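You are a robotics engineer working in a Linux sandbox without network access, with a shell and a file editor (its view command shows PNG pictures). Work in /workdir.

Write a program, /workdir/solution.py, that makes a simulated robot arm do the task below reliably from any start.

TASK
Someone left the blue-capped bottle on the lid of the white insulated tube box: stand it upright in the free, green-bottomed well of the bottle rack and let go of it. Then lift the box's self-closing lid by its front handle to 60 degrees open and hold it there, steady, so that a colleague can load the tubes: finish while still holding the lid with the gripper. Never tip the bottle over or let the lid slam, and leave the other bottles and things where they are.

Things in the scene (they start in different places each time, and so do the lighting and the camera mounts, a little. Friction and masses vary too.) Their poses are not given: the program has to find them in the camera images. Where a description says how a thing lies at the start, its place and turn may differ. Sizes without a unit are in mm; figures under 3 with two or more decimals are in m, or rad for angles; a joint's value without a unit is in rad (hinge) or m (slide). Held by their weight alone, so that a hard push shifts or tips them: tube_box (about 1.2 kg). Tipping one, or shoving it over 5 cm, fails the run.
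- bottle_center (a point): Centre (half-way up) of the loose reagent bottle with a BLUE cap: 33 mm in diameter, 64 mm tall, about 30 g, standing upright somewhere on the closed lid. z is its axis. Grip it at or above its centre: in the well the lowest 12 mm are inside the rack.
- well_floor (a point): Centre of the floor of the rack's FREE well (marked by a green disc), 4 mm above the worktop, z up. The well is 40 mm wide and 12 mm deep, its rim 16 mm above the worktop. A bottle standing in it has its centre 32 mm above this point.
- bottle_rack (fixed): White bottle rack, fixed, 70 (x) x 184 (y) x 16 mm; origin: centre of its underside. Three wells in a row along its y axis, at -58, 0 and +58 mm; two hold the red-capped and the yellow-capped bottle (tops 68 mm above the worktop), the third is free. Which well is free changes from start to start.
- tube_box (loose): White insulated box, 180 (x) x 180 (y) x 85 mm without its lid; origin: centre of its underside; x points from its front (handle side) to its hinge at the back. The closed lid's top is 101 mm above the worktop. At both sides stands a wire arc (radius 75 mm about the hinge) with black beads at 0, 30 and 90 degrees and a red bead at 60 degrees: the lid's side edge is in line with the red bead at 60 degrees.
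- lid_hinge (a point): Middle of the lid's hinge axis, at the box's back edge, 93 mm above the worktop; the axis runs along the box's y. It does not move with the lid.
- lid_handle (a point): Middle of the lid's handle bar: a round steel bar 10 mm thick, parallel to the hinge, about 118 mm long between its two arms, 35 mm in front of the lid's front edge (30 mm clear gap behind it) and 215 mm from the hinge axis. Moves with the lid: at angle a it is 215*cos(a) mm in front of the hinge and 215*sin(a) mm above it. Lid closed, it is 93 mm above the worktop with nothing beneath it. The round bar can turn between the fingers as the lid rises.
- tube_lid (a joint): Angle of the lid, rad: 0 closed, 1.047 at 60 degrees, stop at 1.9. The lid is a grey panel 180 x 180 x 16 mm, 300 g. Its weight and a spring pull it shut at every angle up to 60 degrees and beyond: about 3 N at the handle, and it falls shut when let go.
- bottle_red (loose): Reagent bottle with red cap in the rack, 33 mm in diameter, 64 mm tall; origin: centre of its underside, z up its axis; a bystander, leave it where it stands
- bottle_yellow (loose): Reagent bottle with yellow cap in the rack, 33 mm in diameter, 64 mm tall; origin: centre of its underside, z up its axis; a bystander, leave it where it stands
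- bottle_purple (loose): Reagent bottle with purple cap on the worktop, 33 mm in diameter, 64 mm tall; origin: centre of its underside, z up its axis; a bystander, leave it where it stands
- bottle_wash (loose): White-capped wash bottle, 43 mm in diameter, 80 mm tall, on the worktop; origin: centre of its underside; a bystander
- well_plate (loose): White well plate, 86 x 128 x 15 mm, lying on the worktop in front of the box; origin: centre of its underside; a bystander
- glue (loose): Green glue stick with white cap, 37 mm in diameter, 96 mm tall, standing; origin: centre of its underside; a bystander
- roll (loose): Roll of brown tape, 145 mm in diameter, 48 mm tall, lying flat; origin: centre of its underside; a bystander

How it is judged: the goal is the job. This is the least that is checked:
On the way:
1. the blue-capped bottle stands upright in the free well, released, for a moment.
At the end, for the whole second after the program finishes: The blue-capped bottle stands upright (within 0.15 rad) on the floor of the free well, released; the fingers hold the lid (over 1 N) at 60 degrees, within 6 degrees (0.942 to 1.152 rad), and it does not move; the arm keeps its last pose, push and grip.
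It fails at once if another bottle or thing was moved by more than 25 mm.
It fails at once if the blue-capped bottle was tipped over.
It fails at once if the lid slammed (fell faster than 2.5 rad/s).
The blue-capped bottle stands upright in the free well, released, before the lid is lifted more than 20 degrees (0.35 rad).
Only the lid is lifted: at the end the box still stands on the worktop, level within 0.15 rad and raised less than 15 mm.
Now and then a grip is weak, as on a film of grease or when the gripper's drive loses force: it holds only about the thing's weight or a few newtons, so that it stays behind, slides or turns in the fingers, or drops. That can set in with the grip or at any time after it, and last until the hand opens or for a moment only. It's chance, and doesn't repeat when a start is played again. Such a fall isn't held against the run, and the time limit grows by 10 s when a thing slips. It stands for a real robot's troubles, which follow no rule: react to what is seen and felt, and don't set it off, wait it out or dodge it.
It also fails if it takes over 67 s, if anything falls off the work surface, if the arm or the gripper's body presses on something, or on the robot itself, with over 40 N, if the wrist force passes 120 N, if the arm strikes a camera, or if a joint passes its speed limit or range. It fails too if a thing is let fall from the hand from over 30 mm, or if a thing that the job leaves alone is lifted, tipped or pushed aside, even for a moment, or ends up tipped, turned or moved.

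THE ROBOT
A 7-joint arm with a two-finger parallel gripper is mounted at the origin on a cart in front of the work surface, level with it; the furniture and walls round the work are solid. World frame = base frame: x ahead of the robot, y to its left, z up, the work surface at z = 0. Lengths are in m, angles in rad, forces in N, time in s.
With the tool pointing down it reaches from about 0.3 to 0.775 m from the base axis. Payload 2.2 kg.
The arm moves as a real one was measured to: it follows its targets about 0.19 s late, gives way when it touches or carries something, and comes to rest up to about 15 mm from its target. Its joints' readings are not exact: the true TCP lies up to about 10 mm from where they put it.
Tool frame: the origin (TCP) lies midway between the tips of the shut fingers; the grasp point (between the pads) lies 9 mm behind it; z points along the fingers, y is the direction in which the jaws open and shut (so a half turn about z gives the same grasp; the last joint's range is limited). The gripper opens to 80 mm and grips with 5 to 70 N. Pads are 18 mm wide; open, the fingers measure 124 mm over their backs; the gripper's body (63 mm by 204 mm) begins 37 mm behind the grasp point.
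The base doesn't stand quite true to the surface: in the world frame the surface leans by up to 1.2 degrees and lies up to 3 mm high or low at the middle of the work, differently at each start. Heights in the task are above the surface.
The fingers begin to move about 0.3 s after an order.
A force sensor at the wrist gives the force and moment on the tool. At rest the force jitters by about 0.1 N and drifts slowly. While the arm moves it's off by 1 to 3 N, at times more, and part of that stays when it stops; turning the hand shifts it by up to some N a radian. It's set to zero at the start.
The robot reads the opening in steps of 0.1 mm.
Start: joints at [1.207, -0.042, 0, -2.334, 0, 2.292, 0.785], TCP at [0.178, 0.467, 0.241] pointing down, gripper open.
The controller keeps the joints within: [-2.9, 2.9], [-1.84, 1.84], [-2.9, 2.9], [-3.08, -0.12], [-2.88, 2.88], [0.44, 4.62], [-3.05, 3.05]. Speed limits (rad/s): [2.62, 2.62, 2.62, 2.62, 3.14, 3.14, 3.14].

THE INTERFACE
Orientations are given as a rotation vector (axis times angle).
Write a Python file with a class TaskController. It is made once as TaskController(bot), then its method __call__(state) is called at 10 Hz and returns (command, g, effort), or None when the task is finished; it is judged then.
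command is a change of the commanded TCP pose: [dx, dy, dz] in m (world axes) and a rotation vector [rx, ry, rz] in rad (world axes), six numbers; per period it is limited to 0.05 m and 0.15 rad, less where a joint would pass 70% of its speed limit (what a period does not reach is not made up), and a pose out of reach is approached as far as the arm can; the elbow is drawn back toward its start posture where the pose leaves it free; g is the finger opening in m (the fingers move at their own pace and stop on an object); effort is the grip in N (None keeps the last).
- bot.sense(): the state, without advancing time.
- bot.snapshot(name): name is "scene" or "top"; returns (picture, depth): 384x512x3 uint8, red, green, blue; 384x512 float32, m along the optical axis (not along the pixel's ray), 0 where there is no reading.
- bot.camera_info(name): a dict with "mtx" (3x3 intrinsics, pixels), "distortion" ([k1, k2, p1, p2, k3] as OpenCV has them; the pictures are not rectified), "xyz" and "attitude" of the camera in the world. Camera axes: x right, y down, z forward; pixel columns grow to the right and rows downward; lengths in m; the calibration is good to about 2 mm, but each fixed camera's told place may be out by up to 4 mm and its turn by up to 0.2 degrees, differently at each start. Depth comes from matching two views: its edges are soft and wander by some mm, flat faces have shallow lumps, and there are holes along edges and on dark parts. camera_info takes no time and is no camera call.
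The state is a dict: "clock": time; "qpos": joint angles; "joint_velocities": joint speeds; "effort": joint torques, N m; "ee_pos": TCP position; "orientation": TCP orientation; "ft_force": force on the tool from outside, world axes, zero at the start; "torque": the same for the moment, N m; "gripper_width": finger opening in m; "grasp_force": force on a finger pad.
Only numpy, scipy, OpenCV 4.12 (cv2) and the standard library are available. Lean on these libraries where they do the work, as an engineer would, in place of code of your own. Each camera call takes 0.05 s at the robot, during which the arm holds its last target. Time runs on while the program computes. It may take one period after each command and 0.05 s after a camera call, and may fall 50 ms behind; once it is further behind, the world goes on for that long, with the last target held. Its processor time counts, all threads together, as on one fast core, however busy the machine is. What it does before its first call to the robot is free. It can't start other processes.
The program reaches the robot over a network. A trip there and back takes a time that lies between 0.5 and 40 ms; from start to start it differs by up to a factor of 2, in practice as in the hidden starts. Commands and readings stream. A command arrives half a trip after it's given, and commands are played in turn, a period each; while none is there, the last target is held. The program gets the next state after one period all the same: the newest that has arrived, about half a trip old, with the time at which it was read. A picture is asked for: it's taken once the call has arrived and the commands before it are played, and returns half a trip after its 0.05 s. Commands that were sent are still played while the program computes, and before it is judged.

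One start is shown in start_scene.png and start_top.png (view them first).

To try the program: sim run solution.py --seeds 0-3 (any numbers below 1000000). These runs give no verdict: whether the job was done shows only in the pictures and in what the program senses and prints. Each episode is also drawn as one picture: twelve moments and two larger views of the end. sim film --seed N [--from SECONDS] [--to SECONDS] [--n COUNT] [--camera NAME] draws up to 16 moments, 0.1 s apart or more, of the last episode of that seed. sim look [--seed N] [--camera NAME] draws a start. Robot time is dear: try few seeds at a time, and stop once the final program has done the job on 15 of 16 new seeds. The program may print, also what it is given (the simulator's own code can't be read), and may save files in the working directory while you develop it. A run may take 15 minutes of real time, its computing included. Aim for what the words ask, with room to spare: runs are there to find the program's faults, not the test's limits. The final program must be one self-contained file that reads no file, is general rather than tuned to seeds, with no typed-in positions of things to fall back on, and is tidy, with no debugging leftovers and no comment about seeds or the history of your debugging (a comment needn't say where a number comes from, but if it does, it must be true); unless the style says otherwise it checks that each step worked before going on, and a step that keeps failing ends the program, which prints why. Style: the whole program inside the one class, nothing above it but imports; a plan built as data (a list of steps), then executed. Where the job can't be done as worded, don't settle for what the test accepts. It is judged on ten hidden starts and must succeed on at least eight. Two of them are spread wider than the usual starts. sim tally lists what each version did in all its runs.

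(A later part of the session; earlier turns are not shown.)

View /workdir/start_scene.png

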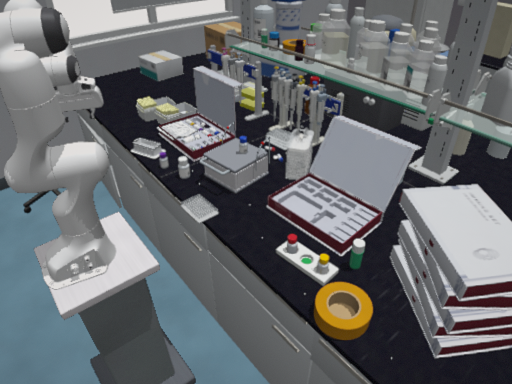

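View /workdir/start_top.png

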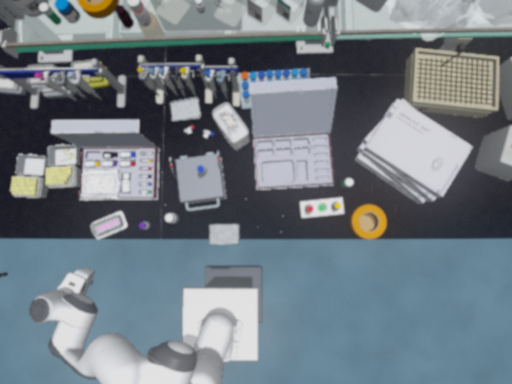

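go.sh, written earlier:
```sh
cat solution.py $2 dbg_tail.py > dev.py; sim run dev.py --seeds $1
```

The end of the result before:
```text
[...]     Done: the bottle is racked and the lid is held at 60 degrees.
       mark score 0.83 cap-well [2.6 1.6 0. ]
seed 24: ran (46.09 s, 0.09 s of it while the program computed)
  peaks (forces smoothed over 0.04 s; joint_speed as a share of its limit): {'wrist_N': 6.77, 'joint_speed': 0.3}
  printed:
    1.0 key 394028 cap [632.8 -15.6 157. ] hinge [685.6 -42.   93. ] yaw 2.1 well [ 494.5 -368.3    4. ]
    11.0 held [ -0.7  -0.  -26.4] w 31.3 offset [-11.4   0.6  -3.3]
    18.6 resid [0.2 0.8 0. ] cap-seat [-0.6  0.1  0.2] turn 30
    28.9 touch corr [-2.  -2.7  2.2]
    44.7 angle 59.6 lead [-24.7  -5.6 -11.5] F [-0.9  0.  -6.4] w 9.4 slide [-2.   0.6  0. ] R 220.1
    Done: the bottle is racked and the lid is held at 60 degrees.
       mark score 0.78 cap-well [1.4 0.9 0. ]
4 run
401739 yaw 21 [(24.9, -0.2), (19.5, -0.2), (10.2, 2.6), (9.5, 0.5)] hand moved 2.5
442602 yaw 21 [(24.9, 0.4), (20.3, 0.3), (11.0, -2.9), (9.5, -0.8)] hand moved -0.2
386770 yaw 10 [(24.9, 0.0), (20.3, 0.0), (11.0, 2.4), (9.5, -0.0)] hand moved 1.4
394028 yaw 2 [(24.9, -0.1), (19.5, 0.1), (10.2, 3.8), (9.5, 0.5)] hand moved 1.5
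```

```bash
cd /workdir && cat solution.py
```

```bash
cd /workdir && python3 chk.py 401739 442602 386770 394028; cat go.sh; cat dbg_tail.py; sim tally
```

```text
from collections import Counter, deque
from itertools import chain, permutations, product
from types import SimpleNamespace

import cv2
import numpy as np
from scipy import ndimage
from scipy.optimize import least_squares, minimize
from scipy.spatial.transform import Rotation


class TaskController:
    """Racks the blue-capped bottle, then lifts the box's lid to 60 degrees and holds it.

    All places are in the bench frame: the world as the scene camera sees it, levelled so that the
    worktop is z = 0. The same camera measures the hand before each fine move, so that neither its
    own calibration error nor the arm's enters the distance between the hand and a thing.
    """

    PERIOD = 0.1
    UP = np.array([0.0, 0.0, 1.0])
    BLUE, RED, YELLOW, GREEN = 226, 355, 50, 138  # hues in degrees

    # The things. CAP_HEIGHT is that of the cap's centre above the bottle's base.
    BOTTLE_HEIGHT, BOTTLE_RADIUS, CAP_HEIGHT = 0.064, 0.0165, 0.056
    WELL_FLOOR, WELL_RIM, WELL_PITCH, RACK_SIZE = 0.004, 0.016, 0.058, (0.070, 0.184)
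    LID_TOP, LID_SIDE, HINGE_HEIGHT, HANDLE_RADIUS = 0.101, 0.180, 0.093, 0.215
    ARC_RADIUS, ARC_SPACING, OPEN_ANGLE = 0.075, 0.194, np.radians(60)

    # The hand, in the tool frame: the dark patch on its side, and the x of its flat side.
    MARK, MARK_SIZE, SIDE_FACE = np.array([-0.0326, 0.0583, -0.132]), (0.030, 0.021), -0.0181

    # The grips. The fingertips reach below the bottle's shoulder, since its taper would squeeze it
    # out. The bar is held lightly, since it has to turn between the pads.
    TIP_HEIGHT, BOTTLE_OPENING, BOTTLE_EFFORT = 0.031, 0.052, 30.0
    BAR_DEPTH, BAR_OPENING, BAR_EFFORT, HANDLE_TILT = 0.0125, 0.025, 16.0, np.radians(10)
    TRAVEL_HEIGHT = 0.215

    # Lifting the lid. The arm gives way under the load, so its goal runs ahead. The box is least apt
    # to slide when the pull is nearly vertical, slanting this much toward the hinge.
    LID_LEAD, PULL_SLANT = np.radians(6), 0.06
    LID_DROOP = np.radians(1.5)  # in pictures the held lid is this much lower than the joints tell
    GIVE_RATE, SLIDE_STIFFNESS = 0.0006, 100.0  # m per N and period, N per m

    # Where to aim after each landing on the well's rim, in the tool frame. The first landing tells
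    # the bottle's true height, which alone corrects the aim.
    SEARCH = 0.005 * np.array([[0, 0, 0], [0, 0, 0], [1, 0, 0], [-1, 0, 0], [0, 1, 0], [0, -1, 0]])

    class StepFailed(Exception):
        """A step did not have the effect it should."""

    class Camera:
        """One RGB-D camera and its latest picture."""

        def __init__(self, bot, name):
            info = bot.camera_info(name)
            self.bot, self.name = bot, name
            self.mtx, self.distortion = info["mtx"], info["distortion"]
            self.pos, self.rot = np.array(info["xyz"]), Rotation.from_rotvec(info["attitude"])
            self.depth_scale = 1.0
            self.rays = self.unproject(np.mgrid[:384, :512][::-1].reshape(2, -1).T)

        def unproject(self, pixels):
            pixels = np.asarray(pixels, float).reshape(-1, 1, 2)
            xy = cv2.undistortPoints(pixels, self.mtx, self.distortion).reshape(-1, 2)
            return np.c_[xy, np.ones(len(xy))]

        def project(self, points):
            local = self.rot.inv().apply(np.reshape(points, (-1, 3)) - self.pos)
            pixels = cv2.projectPoints(local, np.zeros(3), np.zeros(3), self.mtx, self.distortion)[0]
            return pixels.reshape(np.shape(points)[:-1] + (2,))

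        def at_height(self, pixel, z):
            ray = self.rot.apply(self.unproject(pixel)[0])
            return self.pos + ray * (z - self.pos[2]) / ray[2]

        def away(self, point):
            """The level unit vector from the camera toward a point."""
            sight = (point - self.pos) * [1, 1, 0]
            return sight / np.linalg.norm(sight)

        def plumb(self, seen, point):
            """The place on the line of sight through `seen` that is straight above or below `point`."""
            away = self.away(point)
            return self.pos + (seen - self.pos) * ((point - self.pos) @ away) / ((seen - self.pos) @ away)

        def capture(self, frames):
            """Averages some pictures; the cloud is NaN where there is no depth."""
            pictures, depths = zip(*(self.bot.snapshot(self.name) for _ in range(frames)))
            self.rgb = np.mean(pictures, axis=0, dtype=np.float32)
            self.hsv = cv2.cvtColor(self.rgb, cv2.COLOR_RGB2HSV)
            depth = np.where(np.min(depths, axis=0) > 0, np.mean(depths, axis=0), np.nan)
            local = self.rays * (depth.reshape(-1, 1) * self.depth_scale)
            self.cloud = (local @ self.rot.as_matrix().T + self.pos).reshape(384, 512, 3)

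        def level(self):
            """Fits the dark worktop and makes it z = 0 from now on. Returns the turn and its pivot."""
            self.capture(2)
            x, y, z = self.cloud.transpose(2, 0, 1)
            near = (abs(z) < 0.035) & (x > 0.3) & (np.hypot(x, y) < 0.85)
            brightness = self.hsv[..., 2].astype(np.uint8)
            dark = brightness < 0.8 * cv2.threshold(brightness[near], 0, 255, cv2.THRESH_OTSU)[0]
            points = self.cloud[ndimage.binary_erosion(near & dark, np.ones((3, 3)))][::3]
            pivot = points.mean(axis=0) * [1, 1, 0]
            design = np.c_[(points - pivot)[:, :2], np.ones(len(points))]
            plane = least_squares(lambda k: design @ k - points[:, 2], np.zeros(3),
                                  lambda k: design, loss="cauchy", f_scale=0.003).x
            turn = Rotation.align_vectors([0, 0, 1], [-plane[0], -plane[1], 1])[0]
            self.pos, self.rot = pivot + turn.apply(self.pos - pivot), turn * self.rot
            self.depth_scale = self.pos[2] / (self.pos[2] - plane[2])
            return turn, pivot

        def sample(self, image, points, method=cv2.INTER_CUBIC):
            """The image's values at a two-dimensional array of points."""
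            return cv2.remap(image.astype(np.float32), self.project(points).astype(np.float32), None, method)

        def heights(self, points):
            return self.sample(self.cloud[..., 2], np.reshape(points, (1, -1, 3)), cv2.INTER_NEAREST)[0]

        def tint(self, hue):
            """How strongly each pixel shows a hue."""
            off_hue = abs((self.hsv[..., 0] - hue + 180) % 360 - 180)
            return self.hsv[..., 1] * self.hsv[..., 2] * (off_hue < 22)

        def spots(self, hue, z):
            """The places, taken to be at height z, at which a hue peaks."""
            tint = cv2.GaussianBlur(self.tint(hue), (0, 0), 0.8)
            peaks = (tint == cv2.dilate(tint, np.ones((7, 7)))) & (tint > 30)
            return [self.at_height(pixel, z) for pixel in np.argwhere(peaks)[:, ::-1]]

        def locate(self, hue, point):
            """The centre of the blob of a hue within a few pixels of a point, at its height, or None."""
            zoom, half, reach = 4, 12, 4
            pixel = self.project(point)
            crop = cv2.getRectSubPix(self.tint(hue), (2 * half + 1, 2 * half + 1), tuple(pixel))
            crop = cv2.resize(crop, None, fx=zoom, fy=zoom, interpolation=cv2.INTER_CUBIC)
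            rows, columns = (np.indices(crop.shape) + 0.5) / zoom - 0.5 - half
            nearby = np.where(np.hypot(rows, columns) < reach, crop, 0)
            if nearby.max() < 40:
                return None
            labels, _ = ndimage.label(crop > 0.45 * nearby.max())
            blob = labels == labels.flat[nearby.argmax()]
            return self.at_height(pixel + [columns[blob].mean(), rows[blob].mean()], point[2])

        def locate_cap(self, hue, centre):
            """An upright cap's centre, at the height given, or None.

            It is taken from the cap's lower rim, which stays in view when the hand holds the bottle.
            """
            radius, half_height, step = 0.014, 0.008, 0.001
            away = self.away(centre)
            axes = np.array([away, [-away[1], away[0], 0]])
            grid = np.moveaxis(np.mgrid[-0.05:0.045:step, -0.032:0.032:step], 0, -1)
            patch = self.sample(self.tint(hue), centre - [0, 0, half_height] + grid @ axes)
            labels, _ = ndimage.label(patch > 50)
            votes = np.bincount(labels[np.linalg.norm(grid, axis=2) < 0.022], minlength=2)[1:]
            if votes.max() * step ** 2 < radius ** 2:
                return None
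            cap = labels == 1 + votes.argmax()
            lower = grid[..., 0] < grid[cap][:, 0].min() + 1.3 * radius
            edge = 0.5 * np.percentile(patch[cap & lower], 60)
            cap = ndimage.binary_dilation(cap, iterations=2) & (patch > edge)
            across = grid[cap & lower][:, 1].mean()
            columns = np.flatnonzero((abs(grid[0, :, 1] - across) < 0.6 * radius) & cap.any(axis=0))
            if not len(columns):
                return None
            rim = grid[cap.argmax(axis=0)[columns], columns]
            along = np.mean(rim[:, 0] - step / 2 + np.sqrt(radius ** 2 - (rim[:, 1] - across) ** 2))
            return centre + np.array([along, across]) @ axes

        def fit_rectangle(self, centre, yaw, size):
            """Refines the centre and yaw of a bright level rectangle from its edges."""
            light = (self.rgb.mean(axis=2) / 255) ** 2
            run = np.tile(np.linspace(-0.8, 0.8, 25), 4)[:, None]
            normals = np.repeat([[1, 0, 0], [0, 1, 0], [-1, 0, 0], [0, -1, 0]], 25, axis=0)
            outline = (normals + run * normals[:, [1, 0, 2]]) * [size[0] / 2, size[1] / 2, 0]
            probes = np.array([outline - 0.002 * normals, outline + 0.002 * normals])

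            def pose(change):
                return centre + [change[0], change[1], 0], yaw + change[2] / size[1]

            def cost(change):
                middle, turn = pose(change)
                points = middle + probes @ Rotation.from_euler("z", turn).as_matrix().T
                inside, outside = self.sample(light, points)
                return np.mean(outside - inside)

            options = {"initial_simplex": 0.002 * np.eye(4, 3, -1), "xatol": 1e-4, "fatol": 1e-3}
            return pose(minimize(cost, np.zeros(3), method="Nelder-Mead", options=options).x)

    def __init__(self, bot):
        self.bot, self.state = bot, bot.sense()
        self.top, self.scene = self.Camera(bot, "top"), self.Camera(bot, "scene")
        self.top.level()
        self.lean, self.pivot = self.scene.level()
        self.offset = np.zeros(3)  # from where the joints put the hand to where it is seen
        self.sent_pos = np.array(self.state["ee_pos"])
        self.sent_rot = Rotation.from_rotvec(self.state["orientation"])
        self.goal_pos, self.goal_rot = self.lookout = self.tcp, self.tool
        self.trim, self.recent_trims, self.recent_goals = np.zeros(6), deque(maxlen=3), deque(maxlen=5)
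        self.opening, self.effort = self.BOTTLE_OPENING, self.BOTTLE_EFFORT
        self.commands = self.execute(self.build_plan())

    def __call__(self, state):
        self.state = state
        return next(self.commands, None)

    # ---- The plan ----

    def build_plan(self):
        """The steps in order, each with the step to go back to if it fails and its number of tries."""

        def step(name, action, fallback=None, tries=3, only_as_fallback=False):
            return SimpleNamespace(name=name, action=action, fallback=fallback or name, tries=tries,
                                   only_as_fallback=only_as_fallback)

        return [
            step("survey", self.survey),
            step("find bottle", self.find_bottle),
            step("reach over bottle", self.reach_over_bottle),
            step("put bottle back", self.put_bottle_back, "find bottle", only_as_fallback=True),
            step("grip bottle", self.grip_bottle, "find bottle"),
            step("lift bottle", self.lift_bottle, "put bottle back", tries=4),
            step("carry bottle", self.carry_bottle, "find bottle"),
            step("aim at well", self.aim_at_well, "put bottle back"),
            step("seat bottle", self.seat_bottle, "aim at well", tries=len(self.SEARCH)),
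            step("release bottle", self.release_bottle, "find bottle"),
            step("reach over lid", self.reach_over_lid),
            step("touch lid", self.touch_lid, "reach over lid"),
            step("grip handle", self.grip_handle, "reach over lid"),
            step("lift lid", self.lift_lid, "reach over lid"),
            step("set lid's angle", self.set_lid_angle),
        ]

    def execute(self, plan):
        """Runs the steps. A step may return one to skip to; a failure may name its own fallback."""
        names = [step.name for step in plan]
        failures, index, falling_back = Counter(), 0, False
        while index < len(plan):
            step = plan[index]
            try:
                skip_to = None
                if falling_back or not step.only_as_fallback:
                    skip_to = yield from step.action()
                index, falling_back = names.index(skip_to) if skip_to else index + 1, False
            except self.StepFailed as failure:
                reason, fallback = failure.args
                failures[step.name] += 1
                print(f"{self.state['clock']:.1f} s: '{step.name}' failed: {reason}.")
                if failures[step.name] >= step.tries:
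                    print(f"Stopping: '{step.name}' failed {step.tries} times.")
                    return
                index, falling_back = names.index(fallback or step.fallback), True
        print(f"Done: the bottle is racked and the lid is held at {np.degrees(self.lid_angle()):.0f} degrees.")

    def require(self, condition, reason, fallback=None):
        if not condition:
            raise self.StepFailed(reason, fallback)

    # ---- Steps with the bottle ----

    def survey(self):
        yield self.tick()
        self.top.capture(3)
        self.scene.capture(3)
        hinge, beads, cap = self.find_box()
        self.place_box(hinge, beads, cap)
        row = self.find_row()
        self.place_well(row)
        self.map_obstacles(row)
        other_blue = cv2.dilate(self.top.tint(self.BLUE), np.ones((3, 3)))
        self.other_blue = cv2.circle(other_blue, np.round(self.top.project(cap)).astype(int).tolist(), 9, 0, -1)

    def find_bottle(self):
        """Looks for the bottle, wherever it now stands, with the arm out of the cameras' way."""
        self.opening = self.BOTTLE_OPENING
        yield from self.travel(*self.lookout)
        yield from self.rest()
        self.top.capture(2)
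        self.scene.capture(2)
        if self.bottle_is_racked():
            return "reach over lid"
        tint = self.top.tint(self.BLUE)
        for spot in self.top.spots(self.BLUE, 0.0):
            pixel = self.top.project(spot)
            column, row = np.round(pixel).astype(int)
            heights = self.top.cloud[row - 1:row + 2, column - 1:column + 2, 2]
< truncated lines 288-512 >
...), self.scene.locate_cap(hue, cap))
                 for hue, cap in zip((self.RED, self.YELLOW), row[1:])]
        shift = np.median([self.shift, *self.shifts(pairs)], axis=0)
        centre, yaw, offsets = self.fit_row(row)
        centre, yaw = self.scene.fit_rectangle(centre + shift, yaw, self.RACK_SIZE)
        slot = round(offsets[0, 1] / self.WELL_PITCH) * self.WELL_PITCH
        self.well = centre + Rotation.from_euler("z", yaw).apply([0, slot, self.WELL_FLOOR - self.WELL_RIM])
        self.require(np.linalg.norm(self.well - row[0] - shift) < 0.01, "the cameras disagree on the well")

    @staticmethod
    def shifts(pairs):
        return [(scene - top) * [1, 1, 0] for top, scene in pairs if top is not None and scene is not None]

    def map_obstacles(self, row):
        """Points on all that stands on the bench, with the thin things that depth misses added."""
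        points = self.top.cloud.reshape(-1, 3) + self.shift
        self.terrain = points[np.isfinite(points[:, 2])]
        circle = np.linspace(0, 2 * np.pi, 64)
        quarter = circle[:17]
        arcs = [self.hinge + self.box_turn.apply(
            np.c_[-self.ARC_RADIUS * np.cos(quarter), 0 * quarter + side, self.ARC_RADIUS * np.sin(quarter)])
            for side in (-self.ARC_SPACING / 2, self.ARC_SPACING / 2)]
        ring = self.BOTTLE_RADIUS * np.c_[np.cos(circle), np.sin(circle), 0 * circle]
        tops = [cap + self.shift + (self.BOTTLE_HEIGHT - self.CAP_HEIGHT) * self.UP + ring for cap in row[1:]]
        self.obstacles = np.vstack([self.terrain[self.terrain[:, 2] > 0.025] + 0.005 * self.UP, *arcs, *tops])

    def locate_cap_from_top(self, hue, centre):
        lift = 0.003 * self.UP  # from above, mostly the cap's top shows
        seen = self.top.locate(hue, centre + lift)
        return None if seen is None else seen - lift

    def measure_standing_cap(self, rough):
        """The blue cap's centre from both cameras, or None unless its bottle stands within reach."""
        on_lid = self.over_lid(rough + self.shift, self.hinge) and rough[2] > self.LID_TOP
        support = self.hinge[2] + self.LID_TOP - self.HINGE_HEIGHT
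        if on_lid:
            if rough[2] < support + self.CAP_HEIGHT - 0.015:
                return None
            rough = self.top.at_height(self.top.project(rough), support + self.CAP_HEIGHT)
        cap = self.locate_cap_from_top(self.BLUE, rough)
        if cap is None or not 0.3 < np.hypot(*cap[:2]) < 0.775:
            return None
        cap = cap + self.shift
        seen = self.scene.locate_cap(self.BLUE, cap)
        if on_lid:
            return seen if seen is not None and np.linalg.norm(seen - cap) < 0.008 else cap
        if seen is not None:
            cap = self.scene.plumb(seen, cap)
        under = self.terrain[np.linalg.norm((self.terrain - cap)[:, :2], axis=1) < 0.012, 2]
        support = np.median(under) if len(under) else 0.0
        return cap if abs(cap[2] - support - self.CAP_HEIGHT) < 0.015 else None

    def cap_standing_at(self, centre, tolerance):
        """The blue cap's centre if the scene camera sees it near a place and at its height, or None."""
        cap = self.scene.locate_cap(self.BLUE, centre)
        if cap is None or np.linalg.norm(cap - centre) > tolerance:
            return None
        heights = self.scene.heights([cap + drop * self.UP for drop in np.linspace(-0.012, 0.004, 5)])
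        return None if np.all(heights < centre[2] - 0.025) else cap

    def bottle_is_racked(self):
        return self.cap_standing_at(self.well + self.CAP_HEIGHT * self.UP, 0.007) is not None

    def track_box(self):
        """Follows any slide of the box by the bead nearest to the top camera, if that is in view."""
        self.top.capture(1)
        bead = self.top.locate(self.RED, self.bead)
        if bead is not None:
            self.hinge, self.bead = self.hinge + bead - self.bead, bead

    def find_hand(self):
        """Measures the hand: its dark patch gives the line of sight, its flat side the distance."""
        yield from self.rest()
        self.scene.capture(2)
        self.state = self.bot.sense()
        axes, step = self.tool.as_matrix(), 0.002
        mark = self.tcp + axes @ self.MARK
        z, y = np.mgrid[-0.04:0.041:step, -0.044:0.045:step]
        patch = self.scene.sample(self.scene.rgb.mean(axis=2), mark + np.stack([0 * y, y, z], axis=-1) @ axes.T)
        template = np.zeros([round(length / step) for length in self.MARK_SIZE[::-1]], np.float32)
        template = np.pad(template, 3, constant_values=1)
        _, score, _, (left, top) = cv2.minMaxLoc(cv2.matchTemplate(patch, template, cv2.TM_CCOEFF_NORMED))
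        self.require(score > 0.6, "the hand's patch is not seen")
        window = np.s_[top:top + template.shape[0], left:left + template.shape[1]]
        dark, light = np.percentile(patch[window], [15, 75])
        weight = np.clip(1.5 - 2 * (patch[window] - dark) / (light - dark), 0, 1)
        shift = axes @ [0, np.average(y[window], weights=weight), np.average(z[window], weights=weight)]

        local = (self.scene.cloud.reshape(-1, 3) - self.tcp - shift) @ axes
        face = local[np.all(abs(local - [self.SIDE_FACE, 0, -0.075]) < [0.025, 0.075, 0.015], axis=1), 0]
        self.require(len(face) > 50, "the hand's side is not seen")
        sight = mark + shift - self.scene.pos
        self.shift_hand(shift + sight * (np.median(face) - self.SIDE_FACE) / (sight @ axes[:, 0]))

    def shift_hand(self, correction):
        """Corrects the hand's believed place without moving it."""
        self.offset, self.goal_pos = self.offset + correction, self.goal_pos + correction
        self.recent_goals.clear()

    # ---- Feeling ----

    @property
    def tcp(self):
        return self.pivot + self.lean.apply(self.state["ee_pos"] - self.pivot) + self.offset

    @property
    def tool(self):
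        return self.lean * Rotation.from_rotvec(self.state["orientation"])

    @property
    def force(self):
        return np.array(self.state["ft_force"])

    def holds_bottle(self):
        return 0.02 < self.state["gripper_width"] < 0.04

    def feel_grip(self):
        """Notes if the fingers have closed in or lost force since they took the bottle."""
        self.grip_changed |= (self.state["gripper_width"] < self.first_grip["gripper_width"] - 0.0006
                              or self.state["grasp_force"] < 0.94 * self.first_grip["grasp_force"])

    def holds_lid(self):
        """The bar is between the pads, or at least its load still hangs on the wrist."""
        return self.state["gripper_width"] > 0.004 or (self.force - self.rest_force)[2] < -2.5

    def lid_angle(self):
        """The raised lid's angle, from the bar's height.

        The bar is where the tool's axis cuts the handle's arc. Keeping that place on the pads bounds
        the error should the box have slid unseen.
        """
        tip, back = self.box_turn.inv().apply([self.tcp - self.hinge, -self.tool.apply(self.UP)])[:, [0, 2]]
        depth = np.roots([back @ back, 2 * tip @ back, tip @ tip - self.HANDLE_RADIUS ** 2]).real.max()
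        height = tip[1] + np.clip(depth, 0.003, self.BAR_DEPTH) * back[1]
        return np.arcsin(min(height / self.HANDLE_RADIUS, 1.0)) - self.LID_DROOP

    # ---- Geometry ----

    @property
    def box_turn(self):
        return Rotation.from_euler("z", self.box_yaw)

    def handle(self, angle):
        return self.hinge + self.box_turn.apply([-np.cos(angle), 0, np.sin(angle)]) * self.HANDLE_RADIUS

    def touch_point(self):
        """A place on the closed lid's top, near the handle."""
        return self.hinge + self.box_turn.apply([-0.75 * self.LID_SIDE, 0, self.LID_TOP - self.HINGE_HEIGHT])

    def lid_points(self, hinge, yaw):
        """A grid of points on the closed lid's top."""
        span = np.linspace(-0.4, 0.4, 21) * self.LID_SIDE
        grid = np.array(list(product(span - self.LID_SIDE / 2, span, [self.LID_TOP - self.HINGE_HEIGHT])))
        return hinge + Rotation.from_euler("z", yaw).apply(grid)

    def over_lid(self, point, hinge):
        x, y, _ = self.box_turn.inv().apply(point - hinge)
        return -self.LID_SIDE < x < 0 and abs(y) < self.LID_SIDE / 2

    @staticmethod
    def attitude(yaw, tilt=0.0):
        """Tool pointing down, jaws opening along the yaw, fingers tilted toward it."""
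        down = Rotation.from_matrix([[0, 1, 0], [1, 0, 0], [0, 0, -1]])
        return Rotation.from_euler("ZY", [yaw, -tilt]) * down

    def facing_camera(self, point, turn=0.0):
        """The downward attitude that shows the hand's side to the scene camera, plus a turn."""
        x, y, _ = self.scene.away(point)
        return self.attitude(np.arctan2(y, x) - np.pi / 2 + turn)

    def aiming_pose(self):
        above = self.well + 0.08 * self.UP
        return above, self.facing_camera(above)

    def clear_attitude(self, tcp):
        """Of the attitudes with room round the open hand, the one nearest to facing the camera."""
        distance = np.linalg.norm((self.obstacles - tcp)[:, :2], axis=1)
        points = self.obstacles[(distance > 0.03) & (distance < 0.16)] - tcp
        fingers, body = (0.011, self.BOTTLE_OPENING / 2 + 0.02, 0.0), (0.032, 0.104, -0.046)

        def merit(turn):
            local = self.facing_camera(tcp, turn).inv().apply(points)
            local[:, :2] = abs(local[:, :2])
            room = min((local - corner).max(axis=1).min(initial=0.014) for corner in (fingers, body))
            return room - 0.003 * abs(turn)

        return self.facing_camera(tcp, max(np.radians(np.arange(-60, 61, 10)), key=merit))

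    # ---- Moving ----

    def error(self):
        return np.r_[self.goal_pos - self.tcp, (self.goal_rot * self.tool.inv()).as_rotvec()]

    def tick(self, servo=False):
        """One period's command toward the goal pose.

        With servo, a trim is integrated against the joints' friction. It leaves out the steps that
        the late arm has yet to show, and the error along the way of travel, which is only lag.
        """
        self.recent_goals.append(self.goal_pos)
        step = 0.5 * (self.error() - sum(self.recent_trims)) * servo
        heading = self.goal_pos - self.recent_goals[0]
        if heading.any():
            step[:3] -= heading * (heading @ step[:3]) / (heading @ heading)
        limit = np.repeat([0.015, 0.06], 3)
        trim = np.clip(self.trim + step, -limit, limit)
        self.recent_trims.append(trim - self.trim)
        self.trim = trim
        pos = self.pivot + self.lean.inv().apply(self.goal_pos + trim[:3] - self.offset - self.pivot)
        rot = self.lean.inv() * Rotation.from_rotvec(trim[3:]) * self.goal_rot
        command = np.r_[pos - self.sent_pos, (rot * self.sent_rot.inv()).as_rotvec()]
        self.sent_pos, self.sent_rot = pos, rot
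        return command, self.opening, self.effort

    def reverse(self):
        """Friction changes sign when the hand turns back, and so must the trim against it."""
        self.trim = -self.trim
        self.recent_trims.clear()

    def ramp(self, seconds):
        """A smooth rise from 0 to 1, a value per period."""
        t = np.linspace(0, 1, max(1, round(seconds / self.PERIOD)) + 1)[1:]
        return t * t * (3 - 2 * t)

    def wait(self, seconds):
        for _ in range(round(seconds / self.PERIOD)):
            yield self.tick()

    def rest(self):
        """Waits, a second at most, for the hand to stand still."""
        for _ in range(10):
            before = self.tcp
            yield self.tick()
            if np.linalg.norm(self.tcp - before) < 0.0004:
                return

    def move(self, pos, rot=None, speed=0.15):
        """A straight, smooth move at a mean speed; a slow one is steered back onto its line."""
        start, start_rot = self.goal_pos, self.goal_rot
        turn = np.zeros(3) if rot is None else (rot * start_rot.inv()).as_rotvec()
        distance = np.linalg.norm(pos - start)
        acceleration, turn_speed = 0.8, 0.7
        seconds = max(distance / speed, np.sqrt(6 * distance / acceleration), np.linalg.norm(turn) / turn_speed)
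        for share in self.ramp(seconds):
            self.goal_pos = start + share * (pos - start)
            self.goal_rot = Rotation.from_rotvec(share * turn) * start_rot
            yield self.tick(servo=speed < 0.05)
        if seconds > self.PERIOD:
            yield from self.wait(0.2)

    def travel(self, pos, rot):
        """Up, across and down."""
        if np.linalg.norm((pos - self.goal_pos)[:2]) > 0.02:
            height = max(self.TRAVEL_HEIGHT, pos[2])
            if self.goal_pos[2] < self.TRAVEL_HEIGHT - 0.005:
                yield from self.move(np.r_[self.goal_pos[:2], self.TRAVEL_HEIGHT])
            yield from self.move(np.r_[pos[:2], height], rot, speed=0.27)
        yield from self.move(pos, rot)

    def settle(self, tolerance, seconds=1.2):
        """Steers onto the goal until the hand stays within the tolerance or the time is up."""
        calm = 0
        for _ in range(round(seconds / self.PERIOD)):
            yield self.tick(servo=True)
            error = self.error()
            calm = calm + 1 if np.linalg.norm(error[:3] * [1, 1, 0.7]) < tolerance else 0
            if calm == 3:
                return

    def approach(self, pos, rot):
        """Brings the open fingers round a thing along the tool's axis; backs off if they hit it."""
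        before = pos - 0.048 * rot.apply(self.UP)
        yield from self.move(before, rot)
        yield from self.settle(0.0025)
        rest = self.force
        for command in self.move(pos, speed=0.036):
            yield command
            if np.linalg.norm(self.force - rest) > 5.0:
                self.reverse()
                yield from self.move(before)
                self.require(False, "the fingers hit something")
        yield from self.settle(0.0015)

    def press_down(self, lowest):
        """Lowers the hand slowly, at most to a height. Returns whether it met resistance."""
        rest, touched = self.force, False
        while not touched and self.tcp[2] > lowest and self.goal_pos[2] > lowest - 0.02:
            self.goal_pos = self.goal_pos - 0.0013 * self.UP
            yield self.tick(servo=True)
            touched = (self.force - rest)[2] > 2.5
        self.goal_pos = np.r_[self.goal_pos[:2], self.tcp[2]]
        return touched

    def close(self):
        self.opening = 0.0
        yield from self.wait(0.5)
        for _ in range(10):
            width = self.state["gripper_width"]
            yield self.tick()
            if abs(width - self.state["gripper_width"]) < 0.0003:
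                break

    def let_go(self, opening):
        """Opens the fingers and draws them back slowly along the tool's axis."""
        self.opening = opening
        yield from self.wait(0.7)
        self.reverse()
        yield from self.move(self.goal_pos - 0.065 * self.goal_rot.apply(self.UP), speed=0.04)
        yield from self.wait(0.2)
```

```text
401739 | release drift 3.1 | grip bottle: off-line 0.4 F 1.1 t 4.8 | grip handle: off-line 5.9 F 3.1 t 5.1 | q5 0.20 q6 2.96
442602 | release drift 4.2 | grip bottle: off-line 2.3 F 1.2 t 3.5 | grip handle: off-line 6.0 F 4.3 t 5.0 | q5 0.10 q6 2.97
386770 | release drift 2.8 | grip bottle: off-line 1.1 F 1.3 t 3.5 | grip handle: off-line 5.2 F 2.5 t 5.0 | q5 0.11 q6 3.03
394028 | release drift 4.3 | grip bottle: off-line 3.1 F 1.4 t 4.5 | grip handle: off-line 5.1 F 3.8 t 5.2 | q5 0.16 q6 3.00
cat solution.py $2 dbg_tail.py > dev.py; sim run dev.py --seeds $1


import pickle, time, warnings
_Base = TaskController
class TaskController(_Base):
    def __init__(s, bot):
        s.log=[]; s.shots=[]; s.stepname='survey'
        s.key='%d'%(abs(bot.camera_info('top')['xyz'][0])*1e6)
        class B:
            def __getattr__(_,k): return getattr(bot,k)
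            def snapshot(_,n):
                r=bot.snapshot(n)
                if s.stepname in('survey','end') or (n=='scene' and len(s.shots)<32): s.shots.append(dict(cam=n,step=s.stepname,st=s.state,img=r))
                return r
        s.infos={n:bot.camera_info(n) for n in('top','scene')}
        _Base.__init__(s,B())
    def build_plan(s):
        mm=lambda v:(np.array(v)*1e3).round(1)
        def wrap(name,f):
            def g():
                s.stepname=name
                r=yield from f()
                t='%.1f'%s.state['clock']
                if name=='find bottle': s.bead0=s.bead; print(t,'key',s.key,'cap',mm(s.cap),'hinge',mm(s.hinge),'yaw %.1f'%np.degrees(s.box_yaw),'well',mm(s.well))
                if name=='lift bottle': print(t,'held',mm(s.held),'w',mm(s.state['gripper_width']),'offset',mm(s.offset))
                if name=='seat bottle': print(t,'resid',mm(s.corr),'cap-seat',mm(s.tcp+s.tool.apply(s.held)-s.well-[0,0,s.CAP_HEIGHT]),'turn %.0f'%np.degrees((s.goal_rot*s.facing_camera(s.well).inv()).as_rotvec()[2]))
                if name=='touch lid': print(t,'touch corr',mm(s.corr))
                if name=="set lid's angle": print(t,'angle %.1f'%np.degrees(s.lid_angle()),'lead',mm(s.tcp_from_bar),'F',(s.force-s.rest_force).round(1),'w',mm(s.state['gripper_width']),'slide',mm(s.bead-s.bead0),'R',mm(np.linalg.norm(s.tcp-s.BAR_DEPTH*s.tool.apply(s.UP)-s.hinge)))
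                return r
            return g
        plan=_Base.build_plan(s)
        for p in plan: p.action=wrap(p.name,p.action)
        return plan
    def shift_hand(s,c): s.corr=c; _Base.shift_hand(s,c)
    def require(s,ok,why,fb=None):
        if why.startswith("the hand's patch"):
            import sys; s.score=min(getattr(s,'score',1),sys._getframe(1).f_locals['score'])
        _Base.require(s,ok,why,fb)
    def hook(s,c): return c
    def __call__(s,st):
        try: c=s.hook(_Base.__call__(s,st))
        except Exception:
            import traceback; print(traceback.format_exc()); c=None
        s.log.append(dict(st=st,step=s.stepname,goal=s.goal_pos,tcp=s.tcp,trim=s.trim.copy(),opening=s.opening))
        if c is None:
            s.stepname='end'; s.scene.capture(1); s.top.capture(1)
            try:
                e=s.well+[0,0,s.CAP_HEIGHT]; print('   mark score %.2f'%s.score,'cap-well',((s.scene.locate_cap(226,e)-e)*1e3).round(1))
            except Exception as ex: print('   nocheck',ex)
            pickle.dump(dict(log=s.log,shots=s.shots,infos=s.infos,hinge=getattr(s,'hinge',None)),open('/workdir/data/run_%s.pkl'%s.key,'wb'))
        return c
versions 1-6: 11 runs
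version 7, dev.py: 6 runs, on seeds 1-6; peak wrist force 6 N, highest fall 0 mm, largest shift of a thing to be left alone 1 mm
version 8, dev.py: 4 runs, on seeds 7-10; peak wrist force 7 N, highest fall 0 mm, largest shift of a thing to be left alone 1 mm
version 9, dev.py: 6 runs, on seeds 11-16; peak wrist force 7 N, highest fall 0 mm, largest shift of a thing to be left alone 1 mm
version 10, dev.py: 1 runs, on seeds 11; peak wrist force 10 N, highest fall 0 mm, largest shift of a thing to be left alone 0 mm
version 11, dev.py: 1 runs, on seeds 12; peak wrist force 11 N, highest fall 0 mm, largest shift of a thing to be left alone 1 mm
version 12, dev.py: 1 runs, on seeds 14; peak wrist force 8 N, highest fall 0 mm, largest shift of a thing to be left alone 1 mm
version 13, dev.py: 1 runs, on seeds 12; peak wrist force 4 N, highest fall 0 mm, largest shift of a thing to be left alone 1 mm
version 14, dev.py: 1 runs, on seeds 11; peak wrist force 6 N, highest fall 0 mm, largest shift of a thing to be left alone 0 mm
version 15, dev.py: 1 runs, on seeds 12; peak wrist force 7 N, highest fall 0 mm, largest shift of a thing to be left alone 1 mm
version 16, dev.py: 1 runs, on seeds 11; peak wrist force 6 N, highest fall 0 mm, largest shift of a thing to be left alone 0 mm
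version 17, dev.py: 6 runs, on seeds 20-25; peak wrist force 7 N, highest fall 0 mm, largest shift of a thing to be left alone 1 mm
version 18, dev.py: 4 runs, on seeds 20-21,23-24; peak wrist force 8 N, highest fall 0 mm, largest shift of a thing to be left alone 1 mm
The program as it stands hasn't run.
```

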